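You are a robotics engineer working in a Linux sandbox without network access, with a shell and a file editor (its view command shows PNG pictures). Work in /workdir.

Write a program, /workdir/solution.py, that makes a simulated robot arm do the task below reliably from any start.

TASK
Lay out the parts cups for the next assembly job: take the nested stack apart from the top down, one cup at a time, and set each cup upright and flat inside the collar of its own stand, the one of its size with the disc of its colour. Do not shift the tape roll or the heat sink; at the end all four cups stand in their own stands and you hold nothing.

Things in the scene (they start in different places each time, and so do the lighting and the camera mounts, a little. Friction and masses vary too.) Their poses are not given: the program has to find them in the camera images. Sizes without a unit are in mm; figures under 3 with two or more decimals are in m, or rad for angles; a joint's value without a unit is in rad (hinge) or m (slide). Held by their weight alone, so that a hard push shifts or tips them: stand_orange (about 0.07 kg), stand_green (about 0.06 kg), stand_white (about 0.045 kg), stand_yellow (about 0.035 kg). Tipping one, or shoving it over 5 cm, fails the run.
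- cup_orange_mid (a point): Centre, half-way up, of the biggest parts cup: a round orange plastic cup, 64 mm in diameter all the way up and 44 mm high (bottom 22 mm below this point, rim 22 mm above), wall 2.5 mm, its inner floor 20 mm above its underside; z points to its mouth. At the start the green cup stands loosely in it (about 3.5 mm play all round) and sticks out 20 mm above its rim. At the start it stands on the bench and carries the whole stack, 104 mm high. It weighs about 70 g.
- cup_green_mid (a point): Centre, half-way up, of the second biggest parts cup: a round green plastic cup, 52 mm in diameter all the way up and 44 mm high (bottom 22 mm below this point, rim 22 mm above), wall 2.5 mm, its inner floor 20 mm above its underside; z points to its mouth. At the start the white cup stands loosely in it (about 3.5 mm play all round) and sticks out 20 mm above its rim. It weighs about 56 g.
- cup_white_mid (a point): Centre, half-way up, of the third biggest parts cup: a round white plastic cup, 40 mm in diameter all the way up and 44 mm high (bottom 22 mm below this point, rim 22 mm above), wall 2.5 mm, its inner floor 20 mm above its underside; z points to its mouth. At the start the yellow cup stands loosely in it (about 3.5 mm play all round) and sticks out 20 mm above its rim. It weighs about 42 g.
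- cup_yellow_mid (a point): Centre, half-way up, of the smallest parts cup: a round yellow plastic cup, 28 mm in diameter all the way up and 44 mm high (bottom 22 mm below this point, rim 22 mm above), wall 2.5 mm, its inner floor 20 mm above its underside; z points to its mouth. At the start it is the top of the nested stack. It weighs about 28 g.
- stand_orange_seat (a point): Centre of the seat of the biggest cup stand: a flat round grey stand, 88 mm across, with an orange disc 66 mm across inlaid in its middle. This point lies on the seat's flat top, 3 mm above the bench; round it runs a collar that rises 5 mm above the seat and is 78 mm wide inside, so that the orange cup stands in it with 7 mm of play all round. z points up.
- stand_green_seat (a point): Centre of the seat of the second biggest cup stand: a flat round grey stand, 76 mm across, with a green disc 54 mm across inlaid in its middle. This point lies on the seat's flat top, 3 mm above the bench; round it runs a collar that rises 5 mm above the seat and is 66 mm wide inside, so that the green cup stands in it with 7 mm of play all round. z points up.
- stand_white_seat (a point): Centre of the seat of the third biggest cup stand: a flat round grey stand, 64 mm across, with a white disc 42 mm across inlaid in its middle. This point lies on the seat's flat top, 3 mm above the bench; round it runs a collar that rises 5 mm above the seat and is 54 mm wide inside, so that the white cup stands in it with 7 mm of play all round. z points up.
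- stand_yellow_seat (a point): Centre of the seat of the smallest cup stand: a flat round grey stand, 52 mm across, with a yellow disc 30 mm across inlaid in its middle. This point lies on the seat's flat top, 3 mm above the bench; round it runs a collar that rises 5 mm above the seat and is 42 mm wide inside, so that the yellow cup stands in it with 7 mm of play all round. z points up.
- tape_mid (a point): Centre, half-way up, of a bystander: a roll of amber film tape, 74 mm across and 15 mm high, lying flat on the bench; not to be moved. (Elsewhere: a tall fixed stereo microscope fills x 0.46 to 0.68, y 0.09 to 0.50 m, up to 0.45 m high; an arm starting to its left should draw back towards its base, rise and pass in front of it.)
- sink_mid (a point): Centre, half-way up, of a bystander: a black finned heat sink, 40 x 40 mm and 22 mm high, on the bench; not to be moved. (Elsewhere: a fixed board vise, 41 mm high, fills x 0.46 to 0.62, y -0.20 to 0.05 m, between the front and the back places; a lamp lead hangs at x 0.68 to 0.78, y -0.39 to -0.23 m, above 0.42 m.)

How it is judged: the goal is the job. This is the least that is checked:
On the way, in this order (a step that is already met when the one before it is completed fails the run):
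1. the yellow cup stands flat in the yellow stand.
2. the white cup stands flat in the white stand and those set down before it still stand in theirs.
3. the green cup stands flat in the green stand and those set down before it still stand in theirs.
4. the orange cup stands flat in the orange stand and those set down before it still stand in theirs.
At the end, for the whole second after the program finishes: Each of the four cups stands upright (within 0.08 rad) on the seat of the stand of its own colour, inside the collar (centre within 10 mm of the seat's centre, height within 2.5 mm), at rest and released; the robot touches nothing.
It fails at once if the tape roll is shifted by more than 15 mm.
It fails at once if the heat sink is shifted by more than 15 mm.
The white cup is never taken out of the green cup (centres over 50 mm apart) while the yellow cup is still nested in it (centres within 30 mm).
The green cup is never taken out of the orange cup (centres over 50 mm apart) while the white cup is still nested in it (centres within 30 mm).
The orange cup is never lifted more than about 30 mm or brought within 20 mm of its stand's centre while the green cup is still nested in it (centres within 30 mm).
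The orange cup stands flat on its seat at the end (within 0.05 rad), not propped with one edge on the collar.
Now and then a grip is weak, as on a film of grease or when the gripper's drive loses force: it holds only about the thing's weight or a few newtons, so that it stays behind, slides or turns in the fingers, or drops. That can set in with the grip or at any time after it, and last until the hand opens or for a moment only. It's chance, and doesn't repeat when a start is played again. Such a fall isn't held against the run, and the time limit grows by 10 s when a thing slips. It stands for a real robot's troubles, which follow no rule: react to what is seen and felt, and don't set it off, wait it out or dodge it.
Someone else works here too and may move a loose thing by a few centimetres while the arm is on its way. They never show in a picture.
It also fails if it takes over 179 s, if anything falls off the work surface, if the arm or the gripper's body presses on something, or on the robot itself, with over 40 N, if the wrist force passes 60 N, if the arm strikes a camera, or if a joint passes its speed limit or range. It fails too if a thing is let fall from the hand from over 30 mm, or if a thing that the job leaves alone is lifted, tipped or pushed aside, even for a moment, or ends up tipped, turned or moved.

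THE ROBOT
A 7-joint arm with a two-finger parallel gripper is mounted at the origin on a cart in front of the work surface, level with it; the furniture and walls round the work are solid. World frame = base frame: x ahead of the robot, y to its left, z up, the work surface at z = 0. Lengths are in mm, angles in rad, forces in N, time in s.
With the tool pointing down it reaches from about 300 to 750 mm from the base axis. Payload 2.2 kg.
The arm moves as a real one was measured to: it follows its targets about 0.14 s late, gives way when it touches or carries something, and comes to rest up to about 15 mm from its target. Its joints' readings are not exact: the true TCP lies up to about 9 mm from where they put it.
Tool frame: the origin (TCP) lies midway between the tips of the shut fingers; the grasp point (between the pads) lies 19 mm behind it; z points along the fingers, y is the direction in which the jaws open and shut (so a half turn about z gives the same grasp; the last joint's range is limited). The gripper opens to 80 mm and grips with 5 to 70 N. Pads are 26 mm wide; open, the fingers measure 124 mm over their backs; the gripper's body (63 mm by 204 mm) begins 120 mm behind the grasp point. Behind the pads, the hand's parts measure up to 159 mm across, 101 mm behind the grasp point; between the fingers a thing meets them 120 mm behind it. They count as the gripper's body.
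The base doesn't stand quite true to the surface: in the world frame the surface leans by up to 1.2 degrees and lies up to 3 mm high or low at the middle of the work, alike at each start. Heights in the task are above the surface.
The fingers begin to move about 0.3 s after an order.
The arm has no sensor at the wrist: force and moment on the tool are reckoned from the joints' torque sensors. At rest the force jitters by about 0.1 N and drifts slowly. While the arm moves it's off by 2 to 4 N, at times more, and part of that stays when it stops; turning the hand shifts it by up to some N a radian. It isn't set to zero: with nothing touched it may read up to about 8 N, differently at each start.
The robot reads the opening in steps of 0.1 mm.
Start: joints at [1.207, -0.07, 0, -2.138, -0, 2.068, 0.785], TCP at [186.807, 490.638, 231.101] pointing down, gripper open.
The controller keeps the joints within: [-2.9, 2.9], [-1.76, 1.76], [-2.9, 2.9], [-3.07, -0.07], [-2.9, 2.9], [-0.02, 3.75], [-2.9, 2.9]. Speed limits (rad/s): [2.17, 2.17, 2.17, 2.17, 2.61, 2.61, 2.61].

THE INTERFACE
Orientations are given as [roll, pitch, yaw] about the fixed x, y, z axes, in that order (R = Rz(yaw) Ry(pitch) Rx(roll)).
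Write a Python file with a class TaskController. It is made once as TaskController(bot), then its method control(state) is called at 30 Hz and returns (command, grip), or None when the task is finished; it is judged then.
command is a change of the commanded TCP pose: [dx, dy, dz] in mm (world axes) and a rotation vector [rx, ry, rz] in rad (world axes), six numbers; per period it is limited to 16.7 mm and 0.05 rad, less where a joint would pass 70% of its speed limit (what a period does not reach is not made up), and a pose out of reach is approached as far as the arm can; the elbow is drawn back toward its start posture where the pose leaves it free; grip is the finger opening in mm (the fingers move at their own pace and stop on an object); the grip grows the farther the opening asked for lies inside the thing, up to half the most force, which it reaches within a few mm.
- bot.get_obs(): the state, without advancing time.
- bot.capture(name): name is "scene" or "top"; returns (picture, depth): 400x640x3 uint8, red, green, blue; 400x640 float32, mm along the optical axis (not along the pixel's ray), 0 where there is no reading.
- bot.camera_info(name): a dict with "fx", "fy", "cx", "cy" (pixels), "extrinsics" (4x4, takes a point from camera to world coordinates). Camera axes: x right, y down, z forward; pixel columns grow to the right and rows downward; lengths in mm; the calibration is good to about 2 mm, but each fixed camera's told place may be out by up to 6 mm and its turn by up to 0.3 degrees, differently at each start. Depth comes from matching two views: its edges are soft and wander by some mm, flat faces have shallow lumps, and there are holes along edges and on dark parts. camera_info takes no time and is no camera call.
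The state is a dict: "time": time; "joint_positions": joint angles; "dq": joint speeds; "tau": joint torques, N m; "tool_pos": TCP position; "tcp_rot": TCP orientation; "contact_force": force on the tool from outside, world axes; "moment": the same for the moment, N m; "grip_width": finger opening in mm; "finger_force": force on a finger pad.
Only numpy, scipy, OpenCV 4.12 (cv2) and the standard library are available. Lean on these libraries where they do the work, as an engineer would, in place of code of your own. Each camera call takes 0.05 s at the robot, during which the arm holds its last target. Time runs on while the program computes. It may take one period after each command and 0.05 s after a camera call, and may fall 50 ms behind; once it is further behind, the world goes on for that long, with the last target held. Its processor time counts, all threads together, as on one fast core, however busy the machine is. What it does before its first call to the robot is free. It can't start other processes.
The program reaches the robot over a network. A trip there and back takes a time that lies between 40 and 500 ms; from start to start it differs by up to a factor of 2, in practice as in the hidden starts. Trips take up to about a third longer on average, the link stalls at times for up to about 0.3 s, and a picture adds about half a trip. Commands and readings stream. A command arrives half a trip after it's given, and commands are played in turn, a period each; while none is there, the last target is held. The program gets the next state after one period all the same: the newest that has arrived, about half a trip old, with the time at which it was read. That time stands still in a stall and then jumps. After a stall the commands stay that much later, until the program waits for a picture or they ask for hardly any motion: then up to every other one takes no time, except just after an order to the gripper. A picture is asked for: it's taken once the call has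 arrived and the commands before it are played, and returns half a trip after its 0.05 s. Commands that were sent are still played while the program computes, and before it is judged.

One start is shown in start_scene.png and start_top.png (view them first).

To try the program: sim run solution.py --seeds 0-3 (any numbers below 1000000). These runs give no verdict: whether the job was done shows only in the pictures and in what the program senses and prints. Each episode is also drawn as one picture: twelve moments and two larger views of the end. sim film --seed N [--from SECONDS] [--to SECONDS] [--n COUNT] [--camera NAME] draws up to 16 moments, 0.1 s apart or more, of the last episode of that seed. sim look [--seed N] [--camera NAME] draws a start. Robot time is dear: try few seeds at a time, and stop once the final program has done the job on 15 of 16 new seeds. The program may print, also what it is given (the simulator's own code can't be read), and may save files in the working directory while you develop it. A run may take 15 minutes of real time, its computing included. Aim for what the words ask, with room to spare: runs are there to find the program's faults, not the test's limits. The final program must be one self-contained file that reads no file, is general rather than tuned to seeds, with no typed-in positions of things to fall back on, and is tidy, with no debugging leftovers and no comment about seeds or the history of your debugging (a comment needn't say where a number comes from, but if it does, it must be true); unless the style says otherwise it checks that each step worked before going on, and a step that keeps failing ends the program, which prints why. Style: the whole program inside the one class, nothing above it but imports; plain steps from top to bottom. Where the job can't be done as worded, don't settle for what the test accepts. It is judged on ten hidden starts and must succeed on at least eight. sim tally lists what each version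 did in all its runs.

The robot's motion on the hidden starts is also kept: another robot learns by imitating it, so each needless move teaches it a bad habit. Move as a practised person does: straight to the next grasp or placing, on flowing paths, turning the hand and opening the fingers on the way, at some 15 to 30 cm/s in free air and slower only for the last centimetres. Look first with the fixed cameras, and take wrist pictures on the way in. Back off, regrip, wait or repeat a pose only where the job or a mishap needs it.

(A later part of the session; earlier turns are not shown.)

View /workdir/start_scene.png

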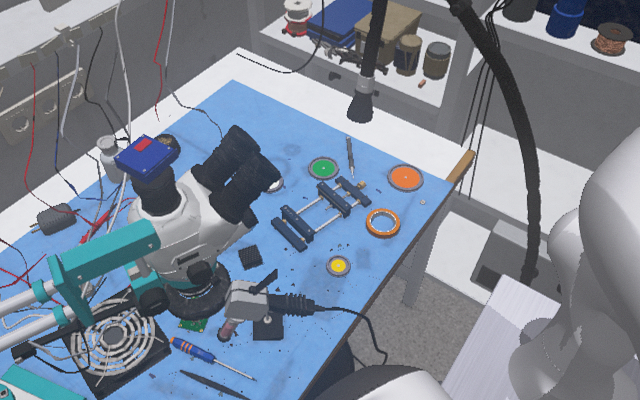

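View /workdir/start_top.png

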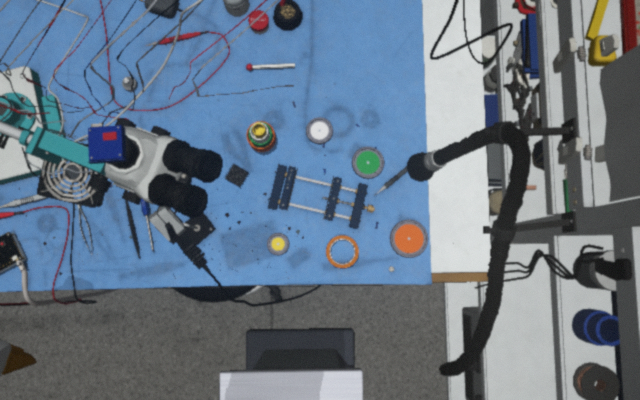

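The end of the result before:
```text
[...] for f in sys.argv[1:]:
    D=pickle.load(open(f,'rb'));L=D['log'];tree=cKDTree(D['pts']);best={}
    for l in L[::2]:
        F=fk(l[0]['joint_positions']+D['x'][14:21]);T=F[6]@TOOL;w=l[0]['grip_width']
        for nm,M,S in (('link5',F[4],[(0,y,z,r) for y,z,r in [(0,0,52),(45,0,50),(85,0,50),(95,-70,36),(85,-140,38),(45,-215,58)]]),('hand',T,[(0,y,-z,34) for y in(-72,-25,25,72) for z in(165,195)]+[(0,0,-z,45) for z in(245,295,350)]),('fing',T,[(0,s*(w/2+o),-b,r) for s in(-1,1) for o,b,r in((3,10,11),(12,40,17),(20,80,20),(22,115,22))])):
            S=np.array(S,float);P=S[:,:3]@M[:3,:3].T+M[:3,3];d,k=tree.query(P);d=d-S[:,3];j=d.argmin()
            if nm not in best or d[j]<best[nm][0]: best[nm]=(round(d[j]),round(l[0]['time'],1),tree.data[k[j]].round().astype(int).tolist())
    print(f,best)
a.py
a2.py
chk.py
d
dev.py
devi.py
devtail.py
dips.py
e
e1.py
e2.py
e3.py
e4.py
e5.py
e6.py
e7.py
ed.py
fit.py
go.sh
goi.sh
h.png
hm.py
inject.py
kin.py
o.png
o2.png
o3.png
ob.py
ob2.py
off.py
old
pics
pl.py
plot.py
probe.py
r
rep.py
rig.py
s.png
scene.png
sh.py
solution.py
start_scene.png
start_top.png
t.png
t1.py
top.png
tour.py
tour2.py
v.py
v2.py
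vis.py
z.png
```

```bash
cd /workdir && sed -n 256,297p solution.py; echo ......; sed -n 518,790p solution.py
```

```bash
cd /workdir && sed -n '791,$p' solution.py; cat off.py inject.py; sim tally
```

```text
        self.level[i] = 0.0
        shapes = [standing] + [lambda x, a=a: self.lying_shape(x, i, a) for a in np.arange(4) * np.pi / 4]
        if not any(self.search(view, self.CUP[i], shape, 48) for shape in shapes):
            return False
        angle = max(np.arange(24) * np.pi / 24, key=lambda a: self.likeness(self.lying_shape(self.x, i, a)))
        if self.likeness(self.lying_shape(self.x, i, angle)) > self.likeness(standing(self.x)):
            self.observe(view, lambda x: self.lying_shape(x, i, angle), [], noise=0.6, movable=self.CUP[i], reach=6)
            self.status[i], self.mouth = "fallen", self.mouth_of(i, np.array([np.cos(angle), np.sin(angle), 0]))
        elif self.hollow(i):
            self.status[i], self.mouth = "waiting", None
            self.update(view)
        else:
            self.status[i], self.mouth = "fallen", np.array([0.0, 0.0, -1.0])
        return True

    def likeness(self, shape):
        """How much of a shape's outline the two cameras confirm."""
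        fits = [self.match(self.outlines(view, shape, self.finger_shape(self.x, view)), 5) for view in self.views.values()]
        return sum(score * visible for _, score, visible in fits)

    def hollow(self, i):
        """Whether the top camera sees down to the floor of cup i."""
        view = self.views["top"]
        middle = self.CIRCLE * 0.3 * self.RADII[i] + self.on_bench(self.x, self.x[self.CUP[i]], self.level[i] + 30)
        return self.height_at(view, self.project(self.x, view, middle)[0]) < self.level[i] + 33

    def mouth_of(self, i, axis):
        """Which way along its axis a lying cup opens: as it was laid down, or by the depth of the end in view."""
        if self.mouth is not None and abs(self.mouth @ axis) > 0.7:
            return axis * np.sign(self.mouth @ axis)
        view, radius = self.views["scene"], self.RADII[i]
        middle = self.on_bench(self.x, self.x[self.CUP[i]], radius)
        to_eye = view.info["extrinsics"][:3, 3] - middle
        axis = axis * np.sign(axis @ to_eye)
        side = to_eye - axis * (axis @ to_eye)
        end = middle + axis * self.CUP_HEIGHT / 2 + 0.3 * radius * self.CIRCLE[:, :2] @ [[axis[1], -axis[0], 0], [0, 0, 1]]
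        barrel = middle + radius * side / np.linalg.norm(side) + np.linspace(-12, 12, 9)[:, None] * axis
        beyond = []
        for points in (end, barrel):
            pixels, expected = self.project(self.x, view, points)
            beyond.append(np.median(self.sample(view.depth, pixels) - expected))
        return axis if beyond[0] - beyond[1] > 6 else -axis
......
    @staticmethod
    def taut(u, floor):
        """A string pulled tight over the heights `floor`."""
        tops = []
        for k in range(len(u)):
            while len(tops) > 1 and floor[tops[-1]] <= np.interp(u[tops[-1]], u[[tops[-2], k]], floor[[tops[-2], k]]):
                tops.pop()
            tops.append(k)
        return np.interp(u, u[tops], floor[tops])

    def skyline(self, places, radius, ignore):
        """Height of the low things within `radius` of each place."""
        heights = np.array([self.low_points[near, 2].max(initial=22.0)
                            for near in self.low_tree.query_ball_point(places, radius)])
        for i in range(4):
            if i != ignore:
                near = np.linalg.norm(places - self.x[self.CUP[i]], axis=1) < radius + self.RADII[i]
                heights[near] = np.maximum(heights[near], self.rim(i))
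        return heights + self.bench_height(self.x, places.T)

    def arm(self, poses):
        """At each pose, with the elbow upright: the wrist, its axis, the forearm's direction, the elbow's angle."""
        axis = self.rotation(poses).as_matrix()[:, :, 2]
        top = poses[:, :3] - self.TOOL_LENGTH * axis
        forearm = top * [1, 1, 0]
        upper, lower = np.hypot(316, 82.5), np.hypot(384, 82.5)
        for _ in range(3):
            across = np.cross(forearm, axis)
            across /= np.linalg.norm(across, axis=1, keepdims=True)
            wrist = top - 88 * np.cross(axis, across)
            out, up = np.hypot(wrist[:, 0], wrist[:, 1]), wrist[:, 2] - 333
            elbow = np.arccos(np.clip((out ** 2 + up ** 2 - upper ** 2 - lower ** 2) / (2 * upper * lower), -1, 1))
            slope = (np.arctan2(up, out) - np.arctan2(upper * np.sin(elbow), lower + upper * np.cos(elbow))
                     - np.arctan2(82.5, 384))
            forearm = np.c_[wrist[:, :2] * (np.cos(slope) / out)[:, None], np.sin(slope)]
        return wrist, across, forearm, elbow

    def spheres(self, poses, opening):
        """The hand, wrist and forearm at each pose as spheres: centres, radii and margins to keep."""
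        hand = [(0, side * (opening / 2 + out), -back, radius, margin) for side in (-1, 1)
                for out, back, radius, margin in ((3, 10, 11, 8), (12, 40, 17, 8), (20, 80, 20, 15), (22, 115, 22, 20))]
        hand += [(x, y, -back, 26, 24) for x in (-10, 10) for y in (-80, -27, 27, 80) for back in (158, 192)]
        hand = np.array(hand + [(0, 0, -back, 45, 22) for back in (245, 295, 350)])
        hand_centres = poses[:, None, :3] + hand[:, :3] @ self.rotation(poses).as_matrix().transpose(0, 2, 1)
        wrist, across, forearm, _ = self.arm(poses)
        arm = np.array([(0, 0, 52, 22), (45, 0, 50, 22), (85, 0, 50, 22), (95, 70, 36, 22), (85, 140, 38, 22),
                        (45, 215, 58, 22), (0, 290, 64, 22), (0, 380, 70, 22)])
        arm_centres = wrist[:, None] + arm[:, :1] * across[:, None] - arm[:, 1:2] * forearm[:, None]
        return np.concatenate([hand_centres, arm_centres], axis=1), *np.r_[hand[:, -2:], arm[:, -2:]].T

    def intrusion(self, poses, opening, ignore=None):
        """How far the robot at each pose comes inside its margins to the obstacles and to its joints' limits."""
        centres, radii, margins = self.spheres(poses, opening)
        keep = radii + margins
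        gap = self.obstacles.query(centres, distance_upper_bound=keep.max())[0]
        for i in range(4):
            if i != ignore and self.status[i] in ("placed", "seated"):
                aside = np.linalg.norm(centres[..., :2] - self.x[self.CUP[i]], axis=-1) - self.RADII[i]
                gap = np.minimum(gap, np.hypot(aside.clip(0), (centres[..., 2] - self.rim(i)).clip(0)))
        over_bench = centres[..., 2] - self.bench_height(self.x, centres.T).T
        gap = np.where(radii > 18, np.minimum(gap, over_bench), gap)
        return (keep - gap).clip(0).max(axis=1) + 100 * self.strain(poses)

    def strain(self, poses):
        """How far each pose lies beyond the comfortable range of the elbow and the wrist's joints."""
        wrist, across, forearm, elbow = self.arm(poses)
        finger_side, _, axis = self.rotation(poses).as_matrix().transpose(2, 0, 1)
        dot = lambda a, b: (a * b).sum(axis=1)
        twist = np.arctan2(dot(finger_side, across), dot(finger_side, np.cross(axis, across)))
        twist = (twist - np.pi / 4 + np.pi) % (2 * np.pi) - np.pi
        roll = dot(across[:, :2], wrist[:, 1::-1] * [-1, 1]) / np.linalg.norm(wrist[:, :2], axis=1)
        return sum(over.clip(0) for over in (0.45 - elbow, elbow - 2.4, abs(twist) - 2.65, 0.3 - roll,
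                                             3 * (dot(forearm, axis) - 0.93)))

    def arm_leaves(self, poses, points, camera):
        """The share of the points that the arm, at each pose, leaves in a camera's view."""
        eye = self.views[camera].info["extrinsics"][:3, 3]
        centres, radii, _ = self.spheres(poses, self.opening)
        rays = (points - eye) / np.linalg.norm(points - eye, axis=1, keepdims=True)
        centres = centres - eye
        miss = np.square(centres).sum(-1)[..., None] - np.square(centres @ rays.T)
        return (miss > np.square(radii + 6)[:, None]).all(axis=1).mean(axis=1)

    def scene_share(self, points):
        """The share of the points that the furniture leaves in the scene camera's view."""
        pixels, depth = self.project(self.x, self.first_views["scene"], points)
        return np.mean(self.sample(self.first_views["scene"].front, pixels) > depth - 130, axis=-1)

    def cup_ring(self, i):
        return self.CIRCLE[::2] * self.RADII[i] + self.on_bench(self.x, self.x[self.CUP[i]], self.rim(i))

    def stand_ring(self, i, wider=0):
        radius = self.RADII[i] + 12 + wider
        return self.CIRCLE[::2] * radius + self.on_bench(self.x, self.x[self.STAND[i]], self.SEAT)

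    # ------------------------------------------------------------------ moving

    def start_servo(self):
        self.ref = np.r_[self.state["tool_pos"], self.state["tcp_rot"][2], 0.0]
        self.sent = self.ref.copy()
        self.trim = np.zeros(3)
        self.expect_shortfall(0.0)
        self.history = deque([(self.ref[:3], self.ref[:3])] * (self.LAG + 6), maxlen=self.LAG + 6)
        self.read_at = self.state["time"]
        self.force_level = np.array(self.state["contact_force"], float)

    def expect_shortfall(self, shortfall):
        """The hand is about to go down or up, and the joints' friction will change sides."""
        self.shortfall, self.unproven = shortfall, self.LAG + 4

    def command(self):
        """The step to the reference pose, trimmed for the offset that the arm shows along its quiet axes."""
        self.unproven -= 1
        if self.steering and self.state["time"] > self.read_at:
            tcp, outward = self.tcp(), np.r_[self.ref[:2], 0] / np.linalg.norm(self.ref[:2])
            expected = self.state["tool_pos"] - tcp + self.shortfall * outward
            quiet = 1 / (1 + (np.ptp([ref for ref, _ in self.history], axis=0) / 6) ** 4)
            extra = quiet * (self.history[-self.LAG][1] - tcp - expected)
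            if self.unproven > 0:
                extra = (extra - outward * (outward @ extra)) * [1, 1, 0]
            self.trim += 0.18 * (expected + extra.clip(-15, 15) - self.trim)
        self.read_at = self.state["time"]
        target = self.ref + np.r_[self.trim, 0, 0]
        step = np.r_[target[:3] - self.sent[:3], (self.rotation(target) * self.rotation(self.sent).inv()).as_rotvec()]
        self.sent = target
        self.history.append((self.ref[:3].copy(), target[:3]))
        return step

    def timed(self, way):
        """One pose per period along (pose, speed) waypoints, with the corners rounded."""
        poses = np.array([self.ref] + [pose for pose, _ in way])
        steps = np.diff(poses, axis=0)
        speeds = np.array([speed for _, speed in way])
        turns = np.maximum(np.hypot(steps[:, 3], 1.5 * steps[:, 4]), abs(np.diff(self.arm(poses)[3])))
        seconds = np.maximum(np.linalg.norm(steps[:, :3], axis=1) / speeds, turns / np.clip(speeds / 200, 0.65, 1.12))
        times = np.r_[0, np.cumsum(seconds + 1e-6)] * 30
        window = np.hanning(15)[1:-1]
        ticks = np.arange(1 - len(window), times[-1] + len(window))
        return np.array([np.convolve(np.interp(ticks, times, column), window / window.sum(), "valid")
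                         for column in poses.T]).T

    def travel(self, goal, speed, opening):
        self.expect_shortfall(0.0)
        yield from self.follow(self.timed(self.route(self.ref, goal, speed, opening, self.held())[0]), opening)
        self.opening = opening

    def go_down(self, hover, speed, descent):
        """One flowing move from wherever the hand is, through the hover pose, into a guarded descent."""
        way = [(hover - 6 * self.UP, 40.0)]
        if np.linalg.norm((hover - self.ref) * [1, 1, 0, 100, 100]) > 12:
            way = self.route(self.ref, hover + 6 * self.UP, speed, self.opening, self.held())[0] + [(way[0][0], 25.0)]
        path = self.timed(way + descent)
        on_way = np.flatnonzero(np.linalg.norm(path[:, :2] - hover[:2], axis=1) > 12)
        arrival = on_way[-1] if len(on_way) else 0
        if not (yield from self.follow(path[:arrival])):
            return False
        self.expect_shortfall(self.SHORTFALL)
        return (yield from self.follow(path[arrival:], feel_below=hover[2] - 4))

    def follow(self, path, opening=None, feel_below=-np.inf):
        """Play a path; false if the cup is dropped or, below `feel_below`, the hand is stopped."""
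        start, heights, lift = self.ref.copy(), deque(maxlen=5), []
        for pose in path:
            if self.dropped():
                return False
            force = np.array(self.state["contact_force"])
            self.force_level += 0.03 * (force - self.force_level)
            if np.linalg.norm(force - self.force_level) > 22:
                raise RuntimeError("the arm ran into something")
            if self.state["time"] > self.read_at:
                heights.append(self.tcp()[2])
                lift.append(force[2])
            if len(heights) == 5 and heights[-1] < feel_below:
                pressed = np.mean(lift[-3:]) - np.median(lift[-45:])
                stalled = np.ptp(heights) < 0.4 and self.history[-self.LAG][0][2] < heights[-1] - 2
                if pressed > 7 or stalled and pressed > 1.5:
                    self.ref[2] = heights[-1] - 2
                    return False
            if opening is not None and np.linalg.norm(pose[:3] - start[:3]) > 25:
                self.opening = opening
            self.ref = pose.copy()
            yield
        return True

    def settle(self):
        """Wait until the hand has arrived; false if something holds it up."""
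        for _ in range(60):
            error = self.tcp() - self.ref[:3]
            if np.linalg.norm(error[:2]) < 2.8 and -1.5 < error[2] < 2.5:
                return True
            if self.state["contact_force"][2] - self.force_level[2] > 7:
                return False
            yield
        return np.linalg.norm(error) < 5

    def move_fingers(self, opening, done):
        """Order an opening and wait for done(width); the wait is used for a look from above."""
        self.opening, self.steering = opening, False
        yield
        self.look("top")
        for _ in range(50):
            if done(self.state["grip_width"]):
                break
            yield
        self.steering = True
        self.expect_shortfall(0.0)

    def pause_and_look(self, *cameras):
        for tick in range(45):
            if self.dropped():
                return
            if tick >= 5 and (self.held() is not None or abs(self.state["grip_width"] - self.opening) < 1):
                break
            yield
        self.look(*cameras)

    # ------------------------------------------------------------------ geometry

    @staticmethod
    def rotation(pose):
        return Rotation.from_euler("xyz", np.stack([np.pi + 0 * pose[..., 0], pose[..., 4], pose[..., 3]], -1))

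    def link(self, x, joints, count):
        """Frame of link number `count`, with the joints' errors taken out."""
        frame = np.eye(4)
        for (a, d, twist), angle in zip(self.LINKS[:count], joints + x[self.JOINTS]):
            c, s, flat = np.cos(angle), np.sin(angle), 1 - abs(twist)
            frame = frame @ np.array([[c, -s, 0, a], [s * flat, c * flat, -twist, -d * twist],
                                      [s * twist, c * twist, flat, d * flat], [0, 0, 0, 1]])
        return frame

    def hand(self, x, joints):
        r = np.sqrt(0.5)
        return self.link(x, joints, 7) @ [[r, r, 0, 0], [-r, r, 0, 0], [0, 0, 1, self.TOOL_LENGTH], [0, 0, 0, 1]]

    def tcp(self):
        return self.hand(self.x, self.state["joint_positions"])[:3, 3]

    def bench_height(self, x, place):
        height, slope_x, slope_y = x[self.BENCH]
        return height + slope_x * (place[0] - 550) + slope_y * (place[1] + 100)

    def on_bench(self, x, place, height):
        return np.array([place[0], place[1], self.bench_height(x, place) + height])

    def held_base(self, x, i, hand):
        """Middle of the held cup's underside: as it stood at the grasp, but centred between the jaws."""
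        grasp = self.hand(x, self.grasp_joints)
        base = self.on_bench(x, x[self.CUP[i]], self.level[i])
        local = (base - grasp[:3, 3]) @ grasp[:3, :3] * [1, 0, 1] + np.insert(x[self.SLIDE], 1, 0)
        return hand[:3, 3] + hand[:3, :3] @ local

    def camera_pose(self, x, view):
        error, told = x[self.CAMERA[view.name]], view.info["extrinsics"]
        return cv2.Rodrigues(error[3:])[0] @ told[:3, :3], told[:3, 3] + error[:3]

    def project(self, x, view, points):
        turn, eye = self.camera_pose(x, view)
        local, info = (points - eye) @ turn, view.info
        return local[..., :2] / local[..., 2:] * [info["fx"], info["fy"]] + [info["cx"], info["cy"]], local[..., 2]

    def unproject(self, x, view, pixels, depth):
        turn, eye = self.camera_pose(x, view)
        rays = (pixels - [view.info["cx"], view.info["cy"]]) / [view.info["fx"], view.info["fy"]]
        depth = depth * (1 + x[self.DEPTH_SCALE[view.name]])
        return np.c_[rays * depth[:, None], depth] @ turn.T + eye

    # A shape is a list of convex parts, each (points, colour).

    def cylinder(self, base, radius, height):
        return np.vstack([self.CIRCLE * radius, self.CIRCLE * radius + [0, 0, height]]) + base

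    def stand_shape(self, x, i):
```

```text
        base = self.on_bench(x, x[self.STAND[i]], 0)
        return [(self.cylinder(base, self.RADII[i] + 12, self.COLLAR), "grey"),
                (self.CIRCLE * (self.RADII[i] + 1) + base + [0, 0, self.SEAT], self.COLOURS[i])]

    def cup_shape(self, x, i):
        sunk = 19.0 if self.level[i] >= self.CUP_FLOOR else 0.0
        base = self.on_bench(x, x[self.CUP[i]], self.level[i] + sunk)
        colour = "white" if i == 1 and self.level[i] == self.SEAT else self.CUP_TINTS[i]
        return [(self.cylinder(base, self.RADII[i], self.CUP_HEIGHT - sunk), colour)]

    def lying_shape(self, x, i, angle):
        c, s = np.cos(angle), np.sin(angle)
        points = self.cylinder([0, 0, -self.CUP_HEIGHT / 2], self.RADII[i], self.CUP_HEIGHT) @ [[0, 0, 1], [s, -c, 0], [c, s, 0]]
        return [(points + self.on_bench(x, x[self.CUP[i]], self.RADII[i]), self.CUP_TINTS[i])]

    def held_shape(self, x, i, view):
        base = self.held_base(x, i, self.hand(x, view.joints))
        return [(self.cylinder(base, self.RADII[i], self.CUP_HEIGHT), self.CUP_TINTS[i])]

    def finger_shape(self, x, view):
        hand = self.hand(x, view.joints)
        finger = np.array([[edge, view.width / 2 + back, -up] for edge in (-12.8, 12.8)
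                           for up, thickness in ((0.4, 2.1), (20.4, 13.5), (45.4, 24.2), (70.4, 32.8))
                           for back in (0, thickness)])
        return [(finger * [1, side, 1] @ hand[:3, :3].T + hand[:3, 3], "finger") for side in (-1, 1)]

    def cap_shape(self, x, view):
        link = self.link(x, view.joints, 6)
        cap = self.CIRCLE[:, :2] @ [[34.4, -7.6, 0], [0, 0, 33.6]] + [87.6, 71.5, 1.4]
        return [(cap @ link[:3, :3].T + link[:3, 3], "dark")]

    # ------------------------------------------------------------------ seeing

    def take(self, name):
        picture, depth = self.bot.capture(name)
        self.state = self.bot.get_obs()
        self.history.extend([self.history[-1]] * 8)
        rgb = picture.astype(np.float32) / 255
        front = cv2.erode(np.where(depth > 0, depth, 9999).astype(np.float32), np.ones((5, 5)))
        front[front > 9000] = 0
        view = SimpleNamespace(name=name, info=self.bot.camera_info(name), rgb=rgb, depth=depth, front=front,
                               hsv=cv2.cvtColor(rgb, cv2.COLOR_RGB2HSV), tints={},
                               joints=np.array(self.state["joint_positions"]), width=self.state["grip_width"],
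                               blur=30 * np.linalg.norm(self.state["dq"][:6]))
        self.views[name] = view
        return view

    def look(self, *cameras):
        for name in cameras:
            view = self.take(name)
            self.P[self.JOINTS, self.JOINTS] += np.eye(7) * 0.0003 ** 2
            self.see_robot(view)
            self.update(view)

    def see_robot(self, view):
        i = self.held()
        cup = [] if i is None else self.held_shape(self.x, i, view)
        shape = self.cap_shape if view.name == "top" else self.finger_shape
        if self.observe(view, lambda x: shape(x, view), cup if view.name == "scene" else [], noise=0.4 + view.blur):
            self.seen_robot.add(view.name)
        if cup and view.name == "scene" and not self.dropped():
            self.observe(view, lambda x: self.held_shape(x, i, view),
                         self.finger_shape(self.x, view) + self.stand_shape(self.x, i),
                         noise=0.6 + view.blur, movable=self.SLIDE, reach=8)

    def update(self, view):
        """Measure the next cup and its stand in a view, and judge the cups that were set down."""
        cover = self.finger_shape(self.x, view)
        if self.held() is not None:
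            cover += self.held_shape(self.x, self.held(), view)
        for i, status in enumerate(list(self.status)):
            if status == "seated":
                continue
            cup, shape = None, []
            if status == "waiting" or status == "placed" and (view.name == "top" or not self.needs_top(i)):
                cup = self.observe(view, lambda x: self.cup_shape(x, i), cover, movable=self.CUP[i], height=self.rim(i),
                                   noise=1.5 if self.cup_shape(self.x, i)[0][1] == "white" else 0.6)
                shape = self.cup_shape(self.x, i)
                if cup is not None:
                    self.cup_found[i] = cup
                if cup and self.level[i] >= self.CUP_FLOOR:
                    for k in range(i + 1, 4):
                        self.inherit(self.CUP[k], self.CUP[i], 3.0)
            parts = 1 if self.level[i] == self.SEAT and status != "held" else 2
            stand = self.observe(view, lambda x: self.stand_shape(x, i)[:parts], cover + shape,
                                 noise=0.35, movable=self.STAND[i])
            if stand is not None:
                self.stand_found[i] = stand
            if status == "placed" and cup and stand:
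                self.status[i] = "seated" if self.off_seat(i) < 8 else "waiting"
            elif cup is False and view.name == "top":
                self.status[i] = "lost"
            if status in ("waiting", "gripping", "lost", "fallen"):
                break

    def observe(self, view, shape, cover, noise, movable=None, reach=26, height=None):
        """Fit a shape's outline and feed the filter: true if found, false if absent, None if hidden."""
        parts = self.outlines(view, shape(self.x), cover)
        pixel = lambda x: self.project(x, view, shape(x)[0][0].mean(axis=0))[0]
        shift, score, visible = self.match(parts, 9 if movable is None else 3)
        if score < 0.7 and movable is not None:
            wide = self.match(parts, reach)
            if wide[1] > max(score + 0.2, 0.65) and wide[2] > (0.6 if height else 0.4):
                shift, score, visible = wide
        if visible < 0.2:
            return None
        if score < 0.45 or height is not None and not self.rises(view, shape(self.x), shift, height):
            return False if visible > (0.85 if height else 0.35) else None
        shift, spread = self.refine(view, parts, shift)
        spread += np.eye(2) * noise ** 2
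        slope = self.jacobian(pixel)
        if shift @ np.linalg.solve(slope @ self.P @ slope.T + spread, shift) > 16:
            if movable is None:
                return None
            self.forget(movable, self.x[movable])
        self.correct(shift, slope, spread)
        return True

    def search(self, view, unknown, shape, height):
        """Look all over the work area for a shape of about that height; put its place in the state."""
        self.forget(unknown, [550, -100])
        parts = self.outlines(view, shape(self.x), [], slack=150)
        middle, depth = self.project(self.x, view, shape(self.x)[0][0].mean(axis=0))
        shifts = np.stack(np.meshgrid(np.arange(-110, 111, 2), np.arange(-100, 101, 2)), -1).reshape(-1, 2)
        shifts = shifts[self.sample(cv2.dilate(self.tint(view, shape(self.x)[-1][1]), np.ones((5, 5))),
                                    middle + shifts) > 0.3]
        scores = self.contrast(parts, shifts)[0]
        for _ in range(8):
            if not scores.size or scores.max() < 0.25:
                break
            shift = shifts[scores.argmax()]
            scores[np.linalg.norm(shifts - shift, axis=1) < 8] = 0
            self.x[unknown] = self.unproject(self.x, view, (middle + shift)[None], np.array([depth]))[0, :2]
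            shift, score, visible = self.match(self.outlines(view, shape(self.x), []), 5)
            if score > 0.6 and visible > 0.6 and self.rises(view, shape(self.x), shift, height):
                here, far = self.project(self.x, view, shape(self.x)[0][0].mean(axis=0))
                ends = self.unproject(self.x, view, np.array([here, here + shift]), np.array([far, far]))
                self.x[unknown] += (ends[1] - ends[0])[:2]
                return True
        return False

    def rises(self, view, shape, shift, height):
        """Whether the top camera's depth inside an outline suits a thing of that height."""
        points = shape[0][0]
        pixels = self.project(self.x, view, 0.6 * points + 0.4 * points.mean(axis=0))[0] + shift
        return view.name != "top" or -34 < self.height_at(view, pixels) - height < 16

    def height_at(self, view, pixels):
        depth = self.sample(view.depth, pixels)
        found = self.unproject(self.x, view, pixels[depth > 0], depth[depth > 0])
        return np.median(found[:, 2] - self.bench_height(self.x, found.T)) if len(found) else np.nan

    def tint(self, view, colour):
        """How much each pixel is of that colour, 0 to 1, in light or shade."""
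        if colour not in view.tints:
            hue, saturation, value = cv2.split(view.hsv)
            ramp = lambda image, zero, one: np.clip((image - zero) / (one - zero), 0, 1)
            if colour in self.HUES:
                low, high = self.HUES[colour]
                tint = (ramp(hue, low - 6, low) * ramp(hue, high + 6, high)
                        * ramp(saturation, 0.2, 0.45) * ramp(value, 0.05, 0.12))
            else:
                shade = {"white": lambda: ramp(np.log(value + 0.01), -1.4, -0.1),
                         "grey": lambda: ramp(value, 0.08, 0.16), "dark": lambda: ramp(value, 0.45, 0.3)}
                tint = ramp(saturation, 0.35, 0.15) * shade[colour]()
            view.tints[colour] = tint
        return view.tints[colour]

    @staticmethod
    def sample(image, pixels):
        pixels = np.rint(pixels).astype(int)
        return image[pixels[..., 1].clip(0, image.shape[0] - 1), pixels[..., 0].clip(0, image.shape[1] - 1)]

    def outlines(self, view, shape, cover, slack=70):
        """For each part: its tint image (NaN where something is in front), outline, normals and colour."""
        hull = lambda points: cv2.convexHull(self.project(self.x, view, points)[0].astype(np.float32))[:, 0]
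        hidden = (view.front < self.project(self.x, view, shape[0][0])[1].min() - slack).astype(np.uint8)
        for points, _ in cover:
            cv2.fillConvexPoly(hidden, np.rint(hull(points)).astype(np.int32), 1)
        parts = []
        for points, colour in shape:
            corners = hull(points).astype(float)
            sides = np.roll(corners, -1, axis=0) - corners
            lengths = np.linalg.norm(sides, axis=1)
            starts = np.r_[0, lengths.cumsum()]
            along = (np.arange(40) + 0.5) / 40 * starts[-1]
            k = np.searchsorted(starts, along) - 1
            tangents = sides[k] / lengths[k, None]
            parts.append((np.where(hidden, np.float32(np.nan), self.tint(view, colour)),
                          corners[k] + tangents * (along - starts[k])[:, None], tangents[:, ::-1] * [1, -1], colour))
        return parts

    def contrast(self, parts, shifts):
        """For each shift: how well the colours end at the outlines, and the share of them that can show it."""
        steps = []
        for tint, points, normals, colour in parts:
            inside, outside = (self.sample(tint, points + side * normals + shifts[:, None]) for side in (-1.5, 1.5))
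            grey_on_grey = (colour == "grey") & (np.minimum(inside, outside) > 0.75)
            steps.append(np.where(grey_on_grey, np.nan, inside - outside))
        steps = np.hstack(steps)
        seen = np.isfinite(steps)
        steps = np.where(seen, 0.85 * (3 * steps).clip(-1, 1) + 0.15 * steps, 0)
        return steps.sum(axis=1) / (seen.sum(axis=1) + 0.08 * seen.shape[1]), seen.mean(axis=1)

    def match(self, parts, reach):
        offsets = np.arange(-reach, reach + 1)
        shifts = np.stack(np.meshgrid(offsets, offsets), -1).reshape(-1, 2)
        scores, visible = self.contrast(parts, shifts)
        best = scores.argmax()
        return shifts[best].astype(float), scores[best], visible[best]

    def refine(self, view, parts, shift):
        """The shift of the outlines to a fraction of a pixel, with its covariance."""
        normals = np.vstack([part[2] for part in parts])
        for _ in range(3):
            offsets, weights = [], []
            for tint, points, outward, _ in parts:
                lines = (points + shift)[:, None] + np.linspace(-2.25, 2.25, 10)[:, None] * outward[:, None]
                colours = cv2.remap(view.rgb, lines.astype(np.float32), None, cv2.INTER_LINEAR)
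                step = (colours[:, 0] - colours[:, -1])[:, None]
                inside = ((colours - colours[:, -1:]) * step).sum(-1) / (np.square(step).sum(-1) + 1e-6)
                offsets.append(0.5 * (inside.clip(0, 1).sum(axis=1) - 5))
                ends = self.sample(tint, lines[:, [1, -2]])
                weights.append(np.nan_to_num(3 * (ends[:, 0] - ends[:, 1])).clip(0, 1))
            offsets = np.concatenate(offsets)
            weights = np.concatenate(weights) / (1 + offsets ** 2)
            spread = np.linalg.inv(normals.T @ (normals * weights[:, None]) + 0.05 * np.eye(2))
            shift = shift + spread @ normals.T @ (weights * offsets)
        return shift, spread

    def cloud(self, view, wanted):
        """World points of the wanted pixels whose depth is sound, and those pixels."""
        smooth = cv2.morphologyEx(view.depth, cv2.MORPH_GRADIENT, np.ones((3, 3))) < 45
        rows, columns = np.nonzero(wanted & smooth & (view.depth > 0))
        pixels = np.c_[columns, rows]
        return self.unproject(self.x, view, pixels, cv2.medianBlur(view.depth, 3)[rows, columns]), pixels

    def measure_bench(self, view):
        """Fit a plane to the blue mat and tie three points of it to the bench in the state."""
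        points, _ = self.cloud(view, self.tint(view, "blue") > 0.4)
        points = points[(abs(points - [570, -100, 0]) < [220, 250, 30]).all(axis=1)][::3]
        if len(points) < 300:
            raise RuntimeError(f"the {view.name} camera does not see the bench")
        terms, near = np.c_[points[:, :2], np.ones(len(points))], slice(None)
        for _ in range(3):
            plane = np.linalg.lstsq(terms[near], points[near, 2], rcond=None)[0]
            near = abs(terms @ plane - points[:, 2]) < 8
        probes = np.array([[x, y, plane @ [x, y, 1]] for x, y in ((400, 50), (400, -250), (750, -100))])
        pixels, depth = self.project(self.x, view, probes)
        depth = depth / (1 + self.x[self.DEPTH_SCALE[view.name]])

        def height(x):
            found = self.unproject(x, view, pixels, depth)
            return found[:, 2] - self.bench_height(x, found.T)

        self.correct(-height(self.x), self.jacobian(height), np.eye(3) * 1.5 ** 2)

    def map_obstacles(self):
        """Everything that stands on or hangs over the bench, except the stack."""
        points = np.vstack([self.cloud(view, view.depth < 1600)[0] for view in self.views.values()])
        lamp_lead = np.mgrid[680:781:20, -390:-229:20, 420:601:20].reshape(3, -1).T
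        tape = self.cloud(self.views["top"], self.tint(self.views["top"], "orange") > 0.9)[0]
        tape = tape[(np.linalg.norm(tape[:, :2] - self.x[self.STAND[3]], axis=1) > 44) & (tape[:, 2] < 30)]
        tape[:, 2] = self.bench_height(self.x, tape.T) + 15  # too thin to stand out in the depth
        points = np.vstack([points, lamp_lead, tape])
        height = points[:, 2] - self.bench_height(self.x, points.T)
        stack = (np.linalg.norm(points[:, :2] - self.x[self.CUP[0]], axis=1) < 52) & (height < 125)
        robot = (points[:, 0] < 330) & (points[:, 1] > -300)
        points = points[(height > 14) & ~stack & ~robot & (abs(points - [500, -100, 300]) < [400, 450, 330]).all(axis=1)]
        points = points[np.unique((points // 7).astype(int) @ [1, 1000, 1000000], return_index=True)[1]]
        self.obstacles = cKDTree(points)
        self.low_points = points[points[:, 2] < 65]
        self.low_tree = cKDTree(self.low_points[:, :2])

    # ------------------------------------------------------------------ the filter

    def jacobian(self, function):
        here = function(self.x)
        return np.array([(function(self.x + step) - here) / 1e-5 for step in np.eye(len(self.x)) * 1e-5]).T

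    def correct(self, innovation, slope, spread):
        gain = self.P @ slope.T @ np.linalg.inv(slope @ self.P @ slope.T + spread)
        self.x = self.x + gain @ innovation
        kept = np.eye(len(self.x)) - gain @ slope
        self.P = kept @ self.P @ kept.T + gain @ spread @ gain.T

    def inherit(self, unknown, source, spread):
        """Put one place where another is, give or take the spread."""
        self.x[unknown] = self.x[source]
        self.P[unknown, :] = self.P[source, :]
        self.P[:, unknown] = self.P[:, source]
        self.P[unknown, unknown] += np.eye(2) * spread ** 2

    def forget(self, unknown, guess, spread=30.0):
        self.x[unknown] = guess
        self.P[unknown, :] = 0
        self.P[:, unknown] = 0
        self.P[unknown, unknown] = np.eye(2) * spread ** 2
import pickle,glob,numpy as np,time
from solution import TaskController as T
np.set_printoptions(suppress=True,precision=1,linewidth=170)
class B:
    def __init__(s,D): s.D=D
    def capture(s,n): return s.D[n][0]
    def camera_info(s,n): return s.D[n+'_i']
    def get_obs(s): return s.D['st']
for f in sorted(glob.glob('d/*.pkl')):
    D=pickle.load(open(f,'rb'));c=T(B(D));c.state=D['st'];c.start_servo();t=time.time();c.survey();print(f,time.time()-t,c.x[26:36],c.x[21:24]*[1,1e3,1e3],c.status,len(c.obstacles.data))
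    for i in range(4):
        t=time.time();c.choose_turns(i);a,b=c.pick_turn,c.place_turn;P=np.array([c.pick_pose(i,a),c.place_pose(i,b)])
        print('  ',i,np.degrees(a),np.degrees(b),P[:,:3].ravel(),c.intrusion(P,c.open_width(i),i),'route %.2f %.2f'%(c.route(c.ref,P[0]+35*c.UP,1,60,i)[1],c.route(P[0],P[1]+25*c.UP,1,60,i)[1]),'%.2f %.2f'%(c.scene_share(c.cup_ring(i)),c.scene_share(c.stand_ring(i))),'t %.2f'%(time.time()-t))
        c.ref=P[1];c.status=['seated' if s=='placed' else s for s in c.status];c.status[i]='placed';c.level[i]=3;c.x[c.CUP[i]]=c.x[c.STAND[i]]

_B2=TaskController
class TaskController(_B2):
    def __init__(s,bot):
        super().__init__(bot); r=np.random.default_rng(int.from_bytes(_os.urandom(4),'little')); s._cup=int(r.choice(CUPS)); s._fr=r.uniform(.2,.85); s._n=0; s._done=False
    def control(s,st):
        o=super().control(st)
        if o is None: return o
        i=s._cup
        if not s._done and s.status[i]=='held':
            a,b=s.x[s.CUP[i]],s.x[s.STAND[i]]
            if np.linalg.norm(s.ref[:2]-a)>s._fr*np.linalg.norm(b-a)-60 and np.linalg.norm(s.ref[:2]-a)>1:
                s._done=True; s._n=7; s._p('INJECT',i,round(s._fr,2))
        if s._n: s._n-=1; return o[0],2*s.RADII[i]+3
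        return o
version 1, probe.py: 6 runs, on seeds 0-5; peak wrist force 0 N, highest fall 0 mm, largest shift of a thing to be left alone 0 mm
version 2, tour.py: 1 runs, on seeds 0; peak wrist force 1 N, highest fall 0 mm, largest shift of a thing to be left alone 0 mm
version 3, tour2.py: 3 runs, on seeds 10-12; peak wrist force 6 N, highest fall 0 mm, largest shift of a thing to be left alone 0 mm
version 4, dev.py: 2 runs, on seeds 0-1; peak wrist force 2 N, highest fall 0 mm, largest shift of a thing to be left alone 0 mm
version 5, dev.py: 4 runs, on seeds 0-3; peak wrist force 7 N, highest fall 0 mm, largest shift of a thing to be left alone 0 mm
version 6, dev.py: 4 runs, on seeds 4-7; peak wrist force 8 N, highest fall 0 mm, largest shift of a thing to be left alone 0 mm
version 7, dev.py: 8 runs, on seeds 8-15; peak wrist force 11 N, highest fall 0 mm, largest shift of a thing to be left alone 0 mm
version 8, devi.py: 8 runs, on seeds 20-27; peak wrist force 9 N, highest fall 72 mm, largest shift of a thing to be left alone 10 mm
version 9, devi.py: 4 runs, on seeds 30-33; peak wrist force 9 N, highest fall 54 mm, largest shift of a thing to be left alone 0 mm
The program as it stands hasn't run.
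```

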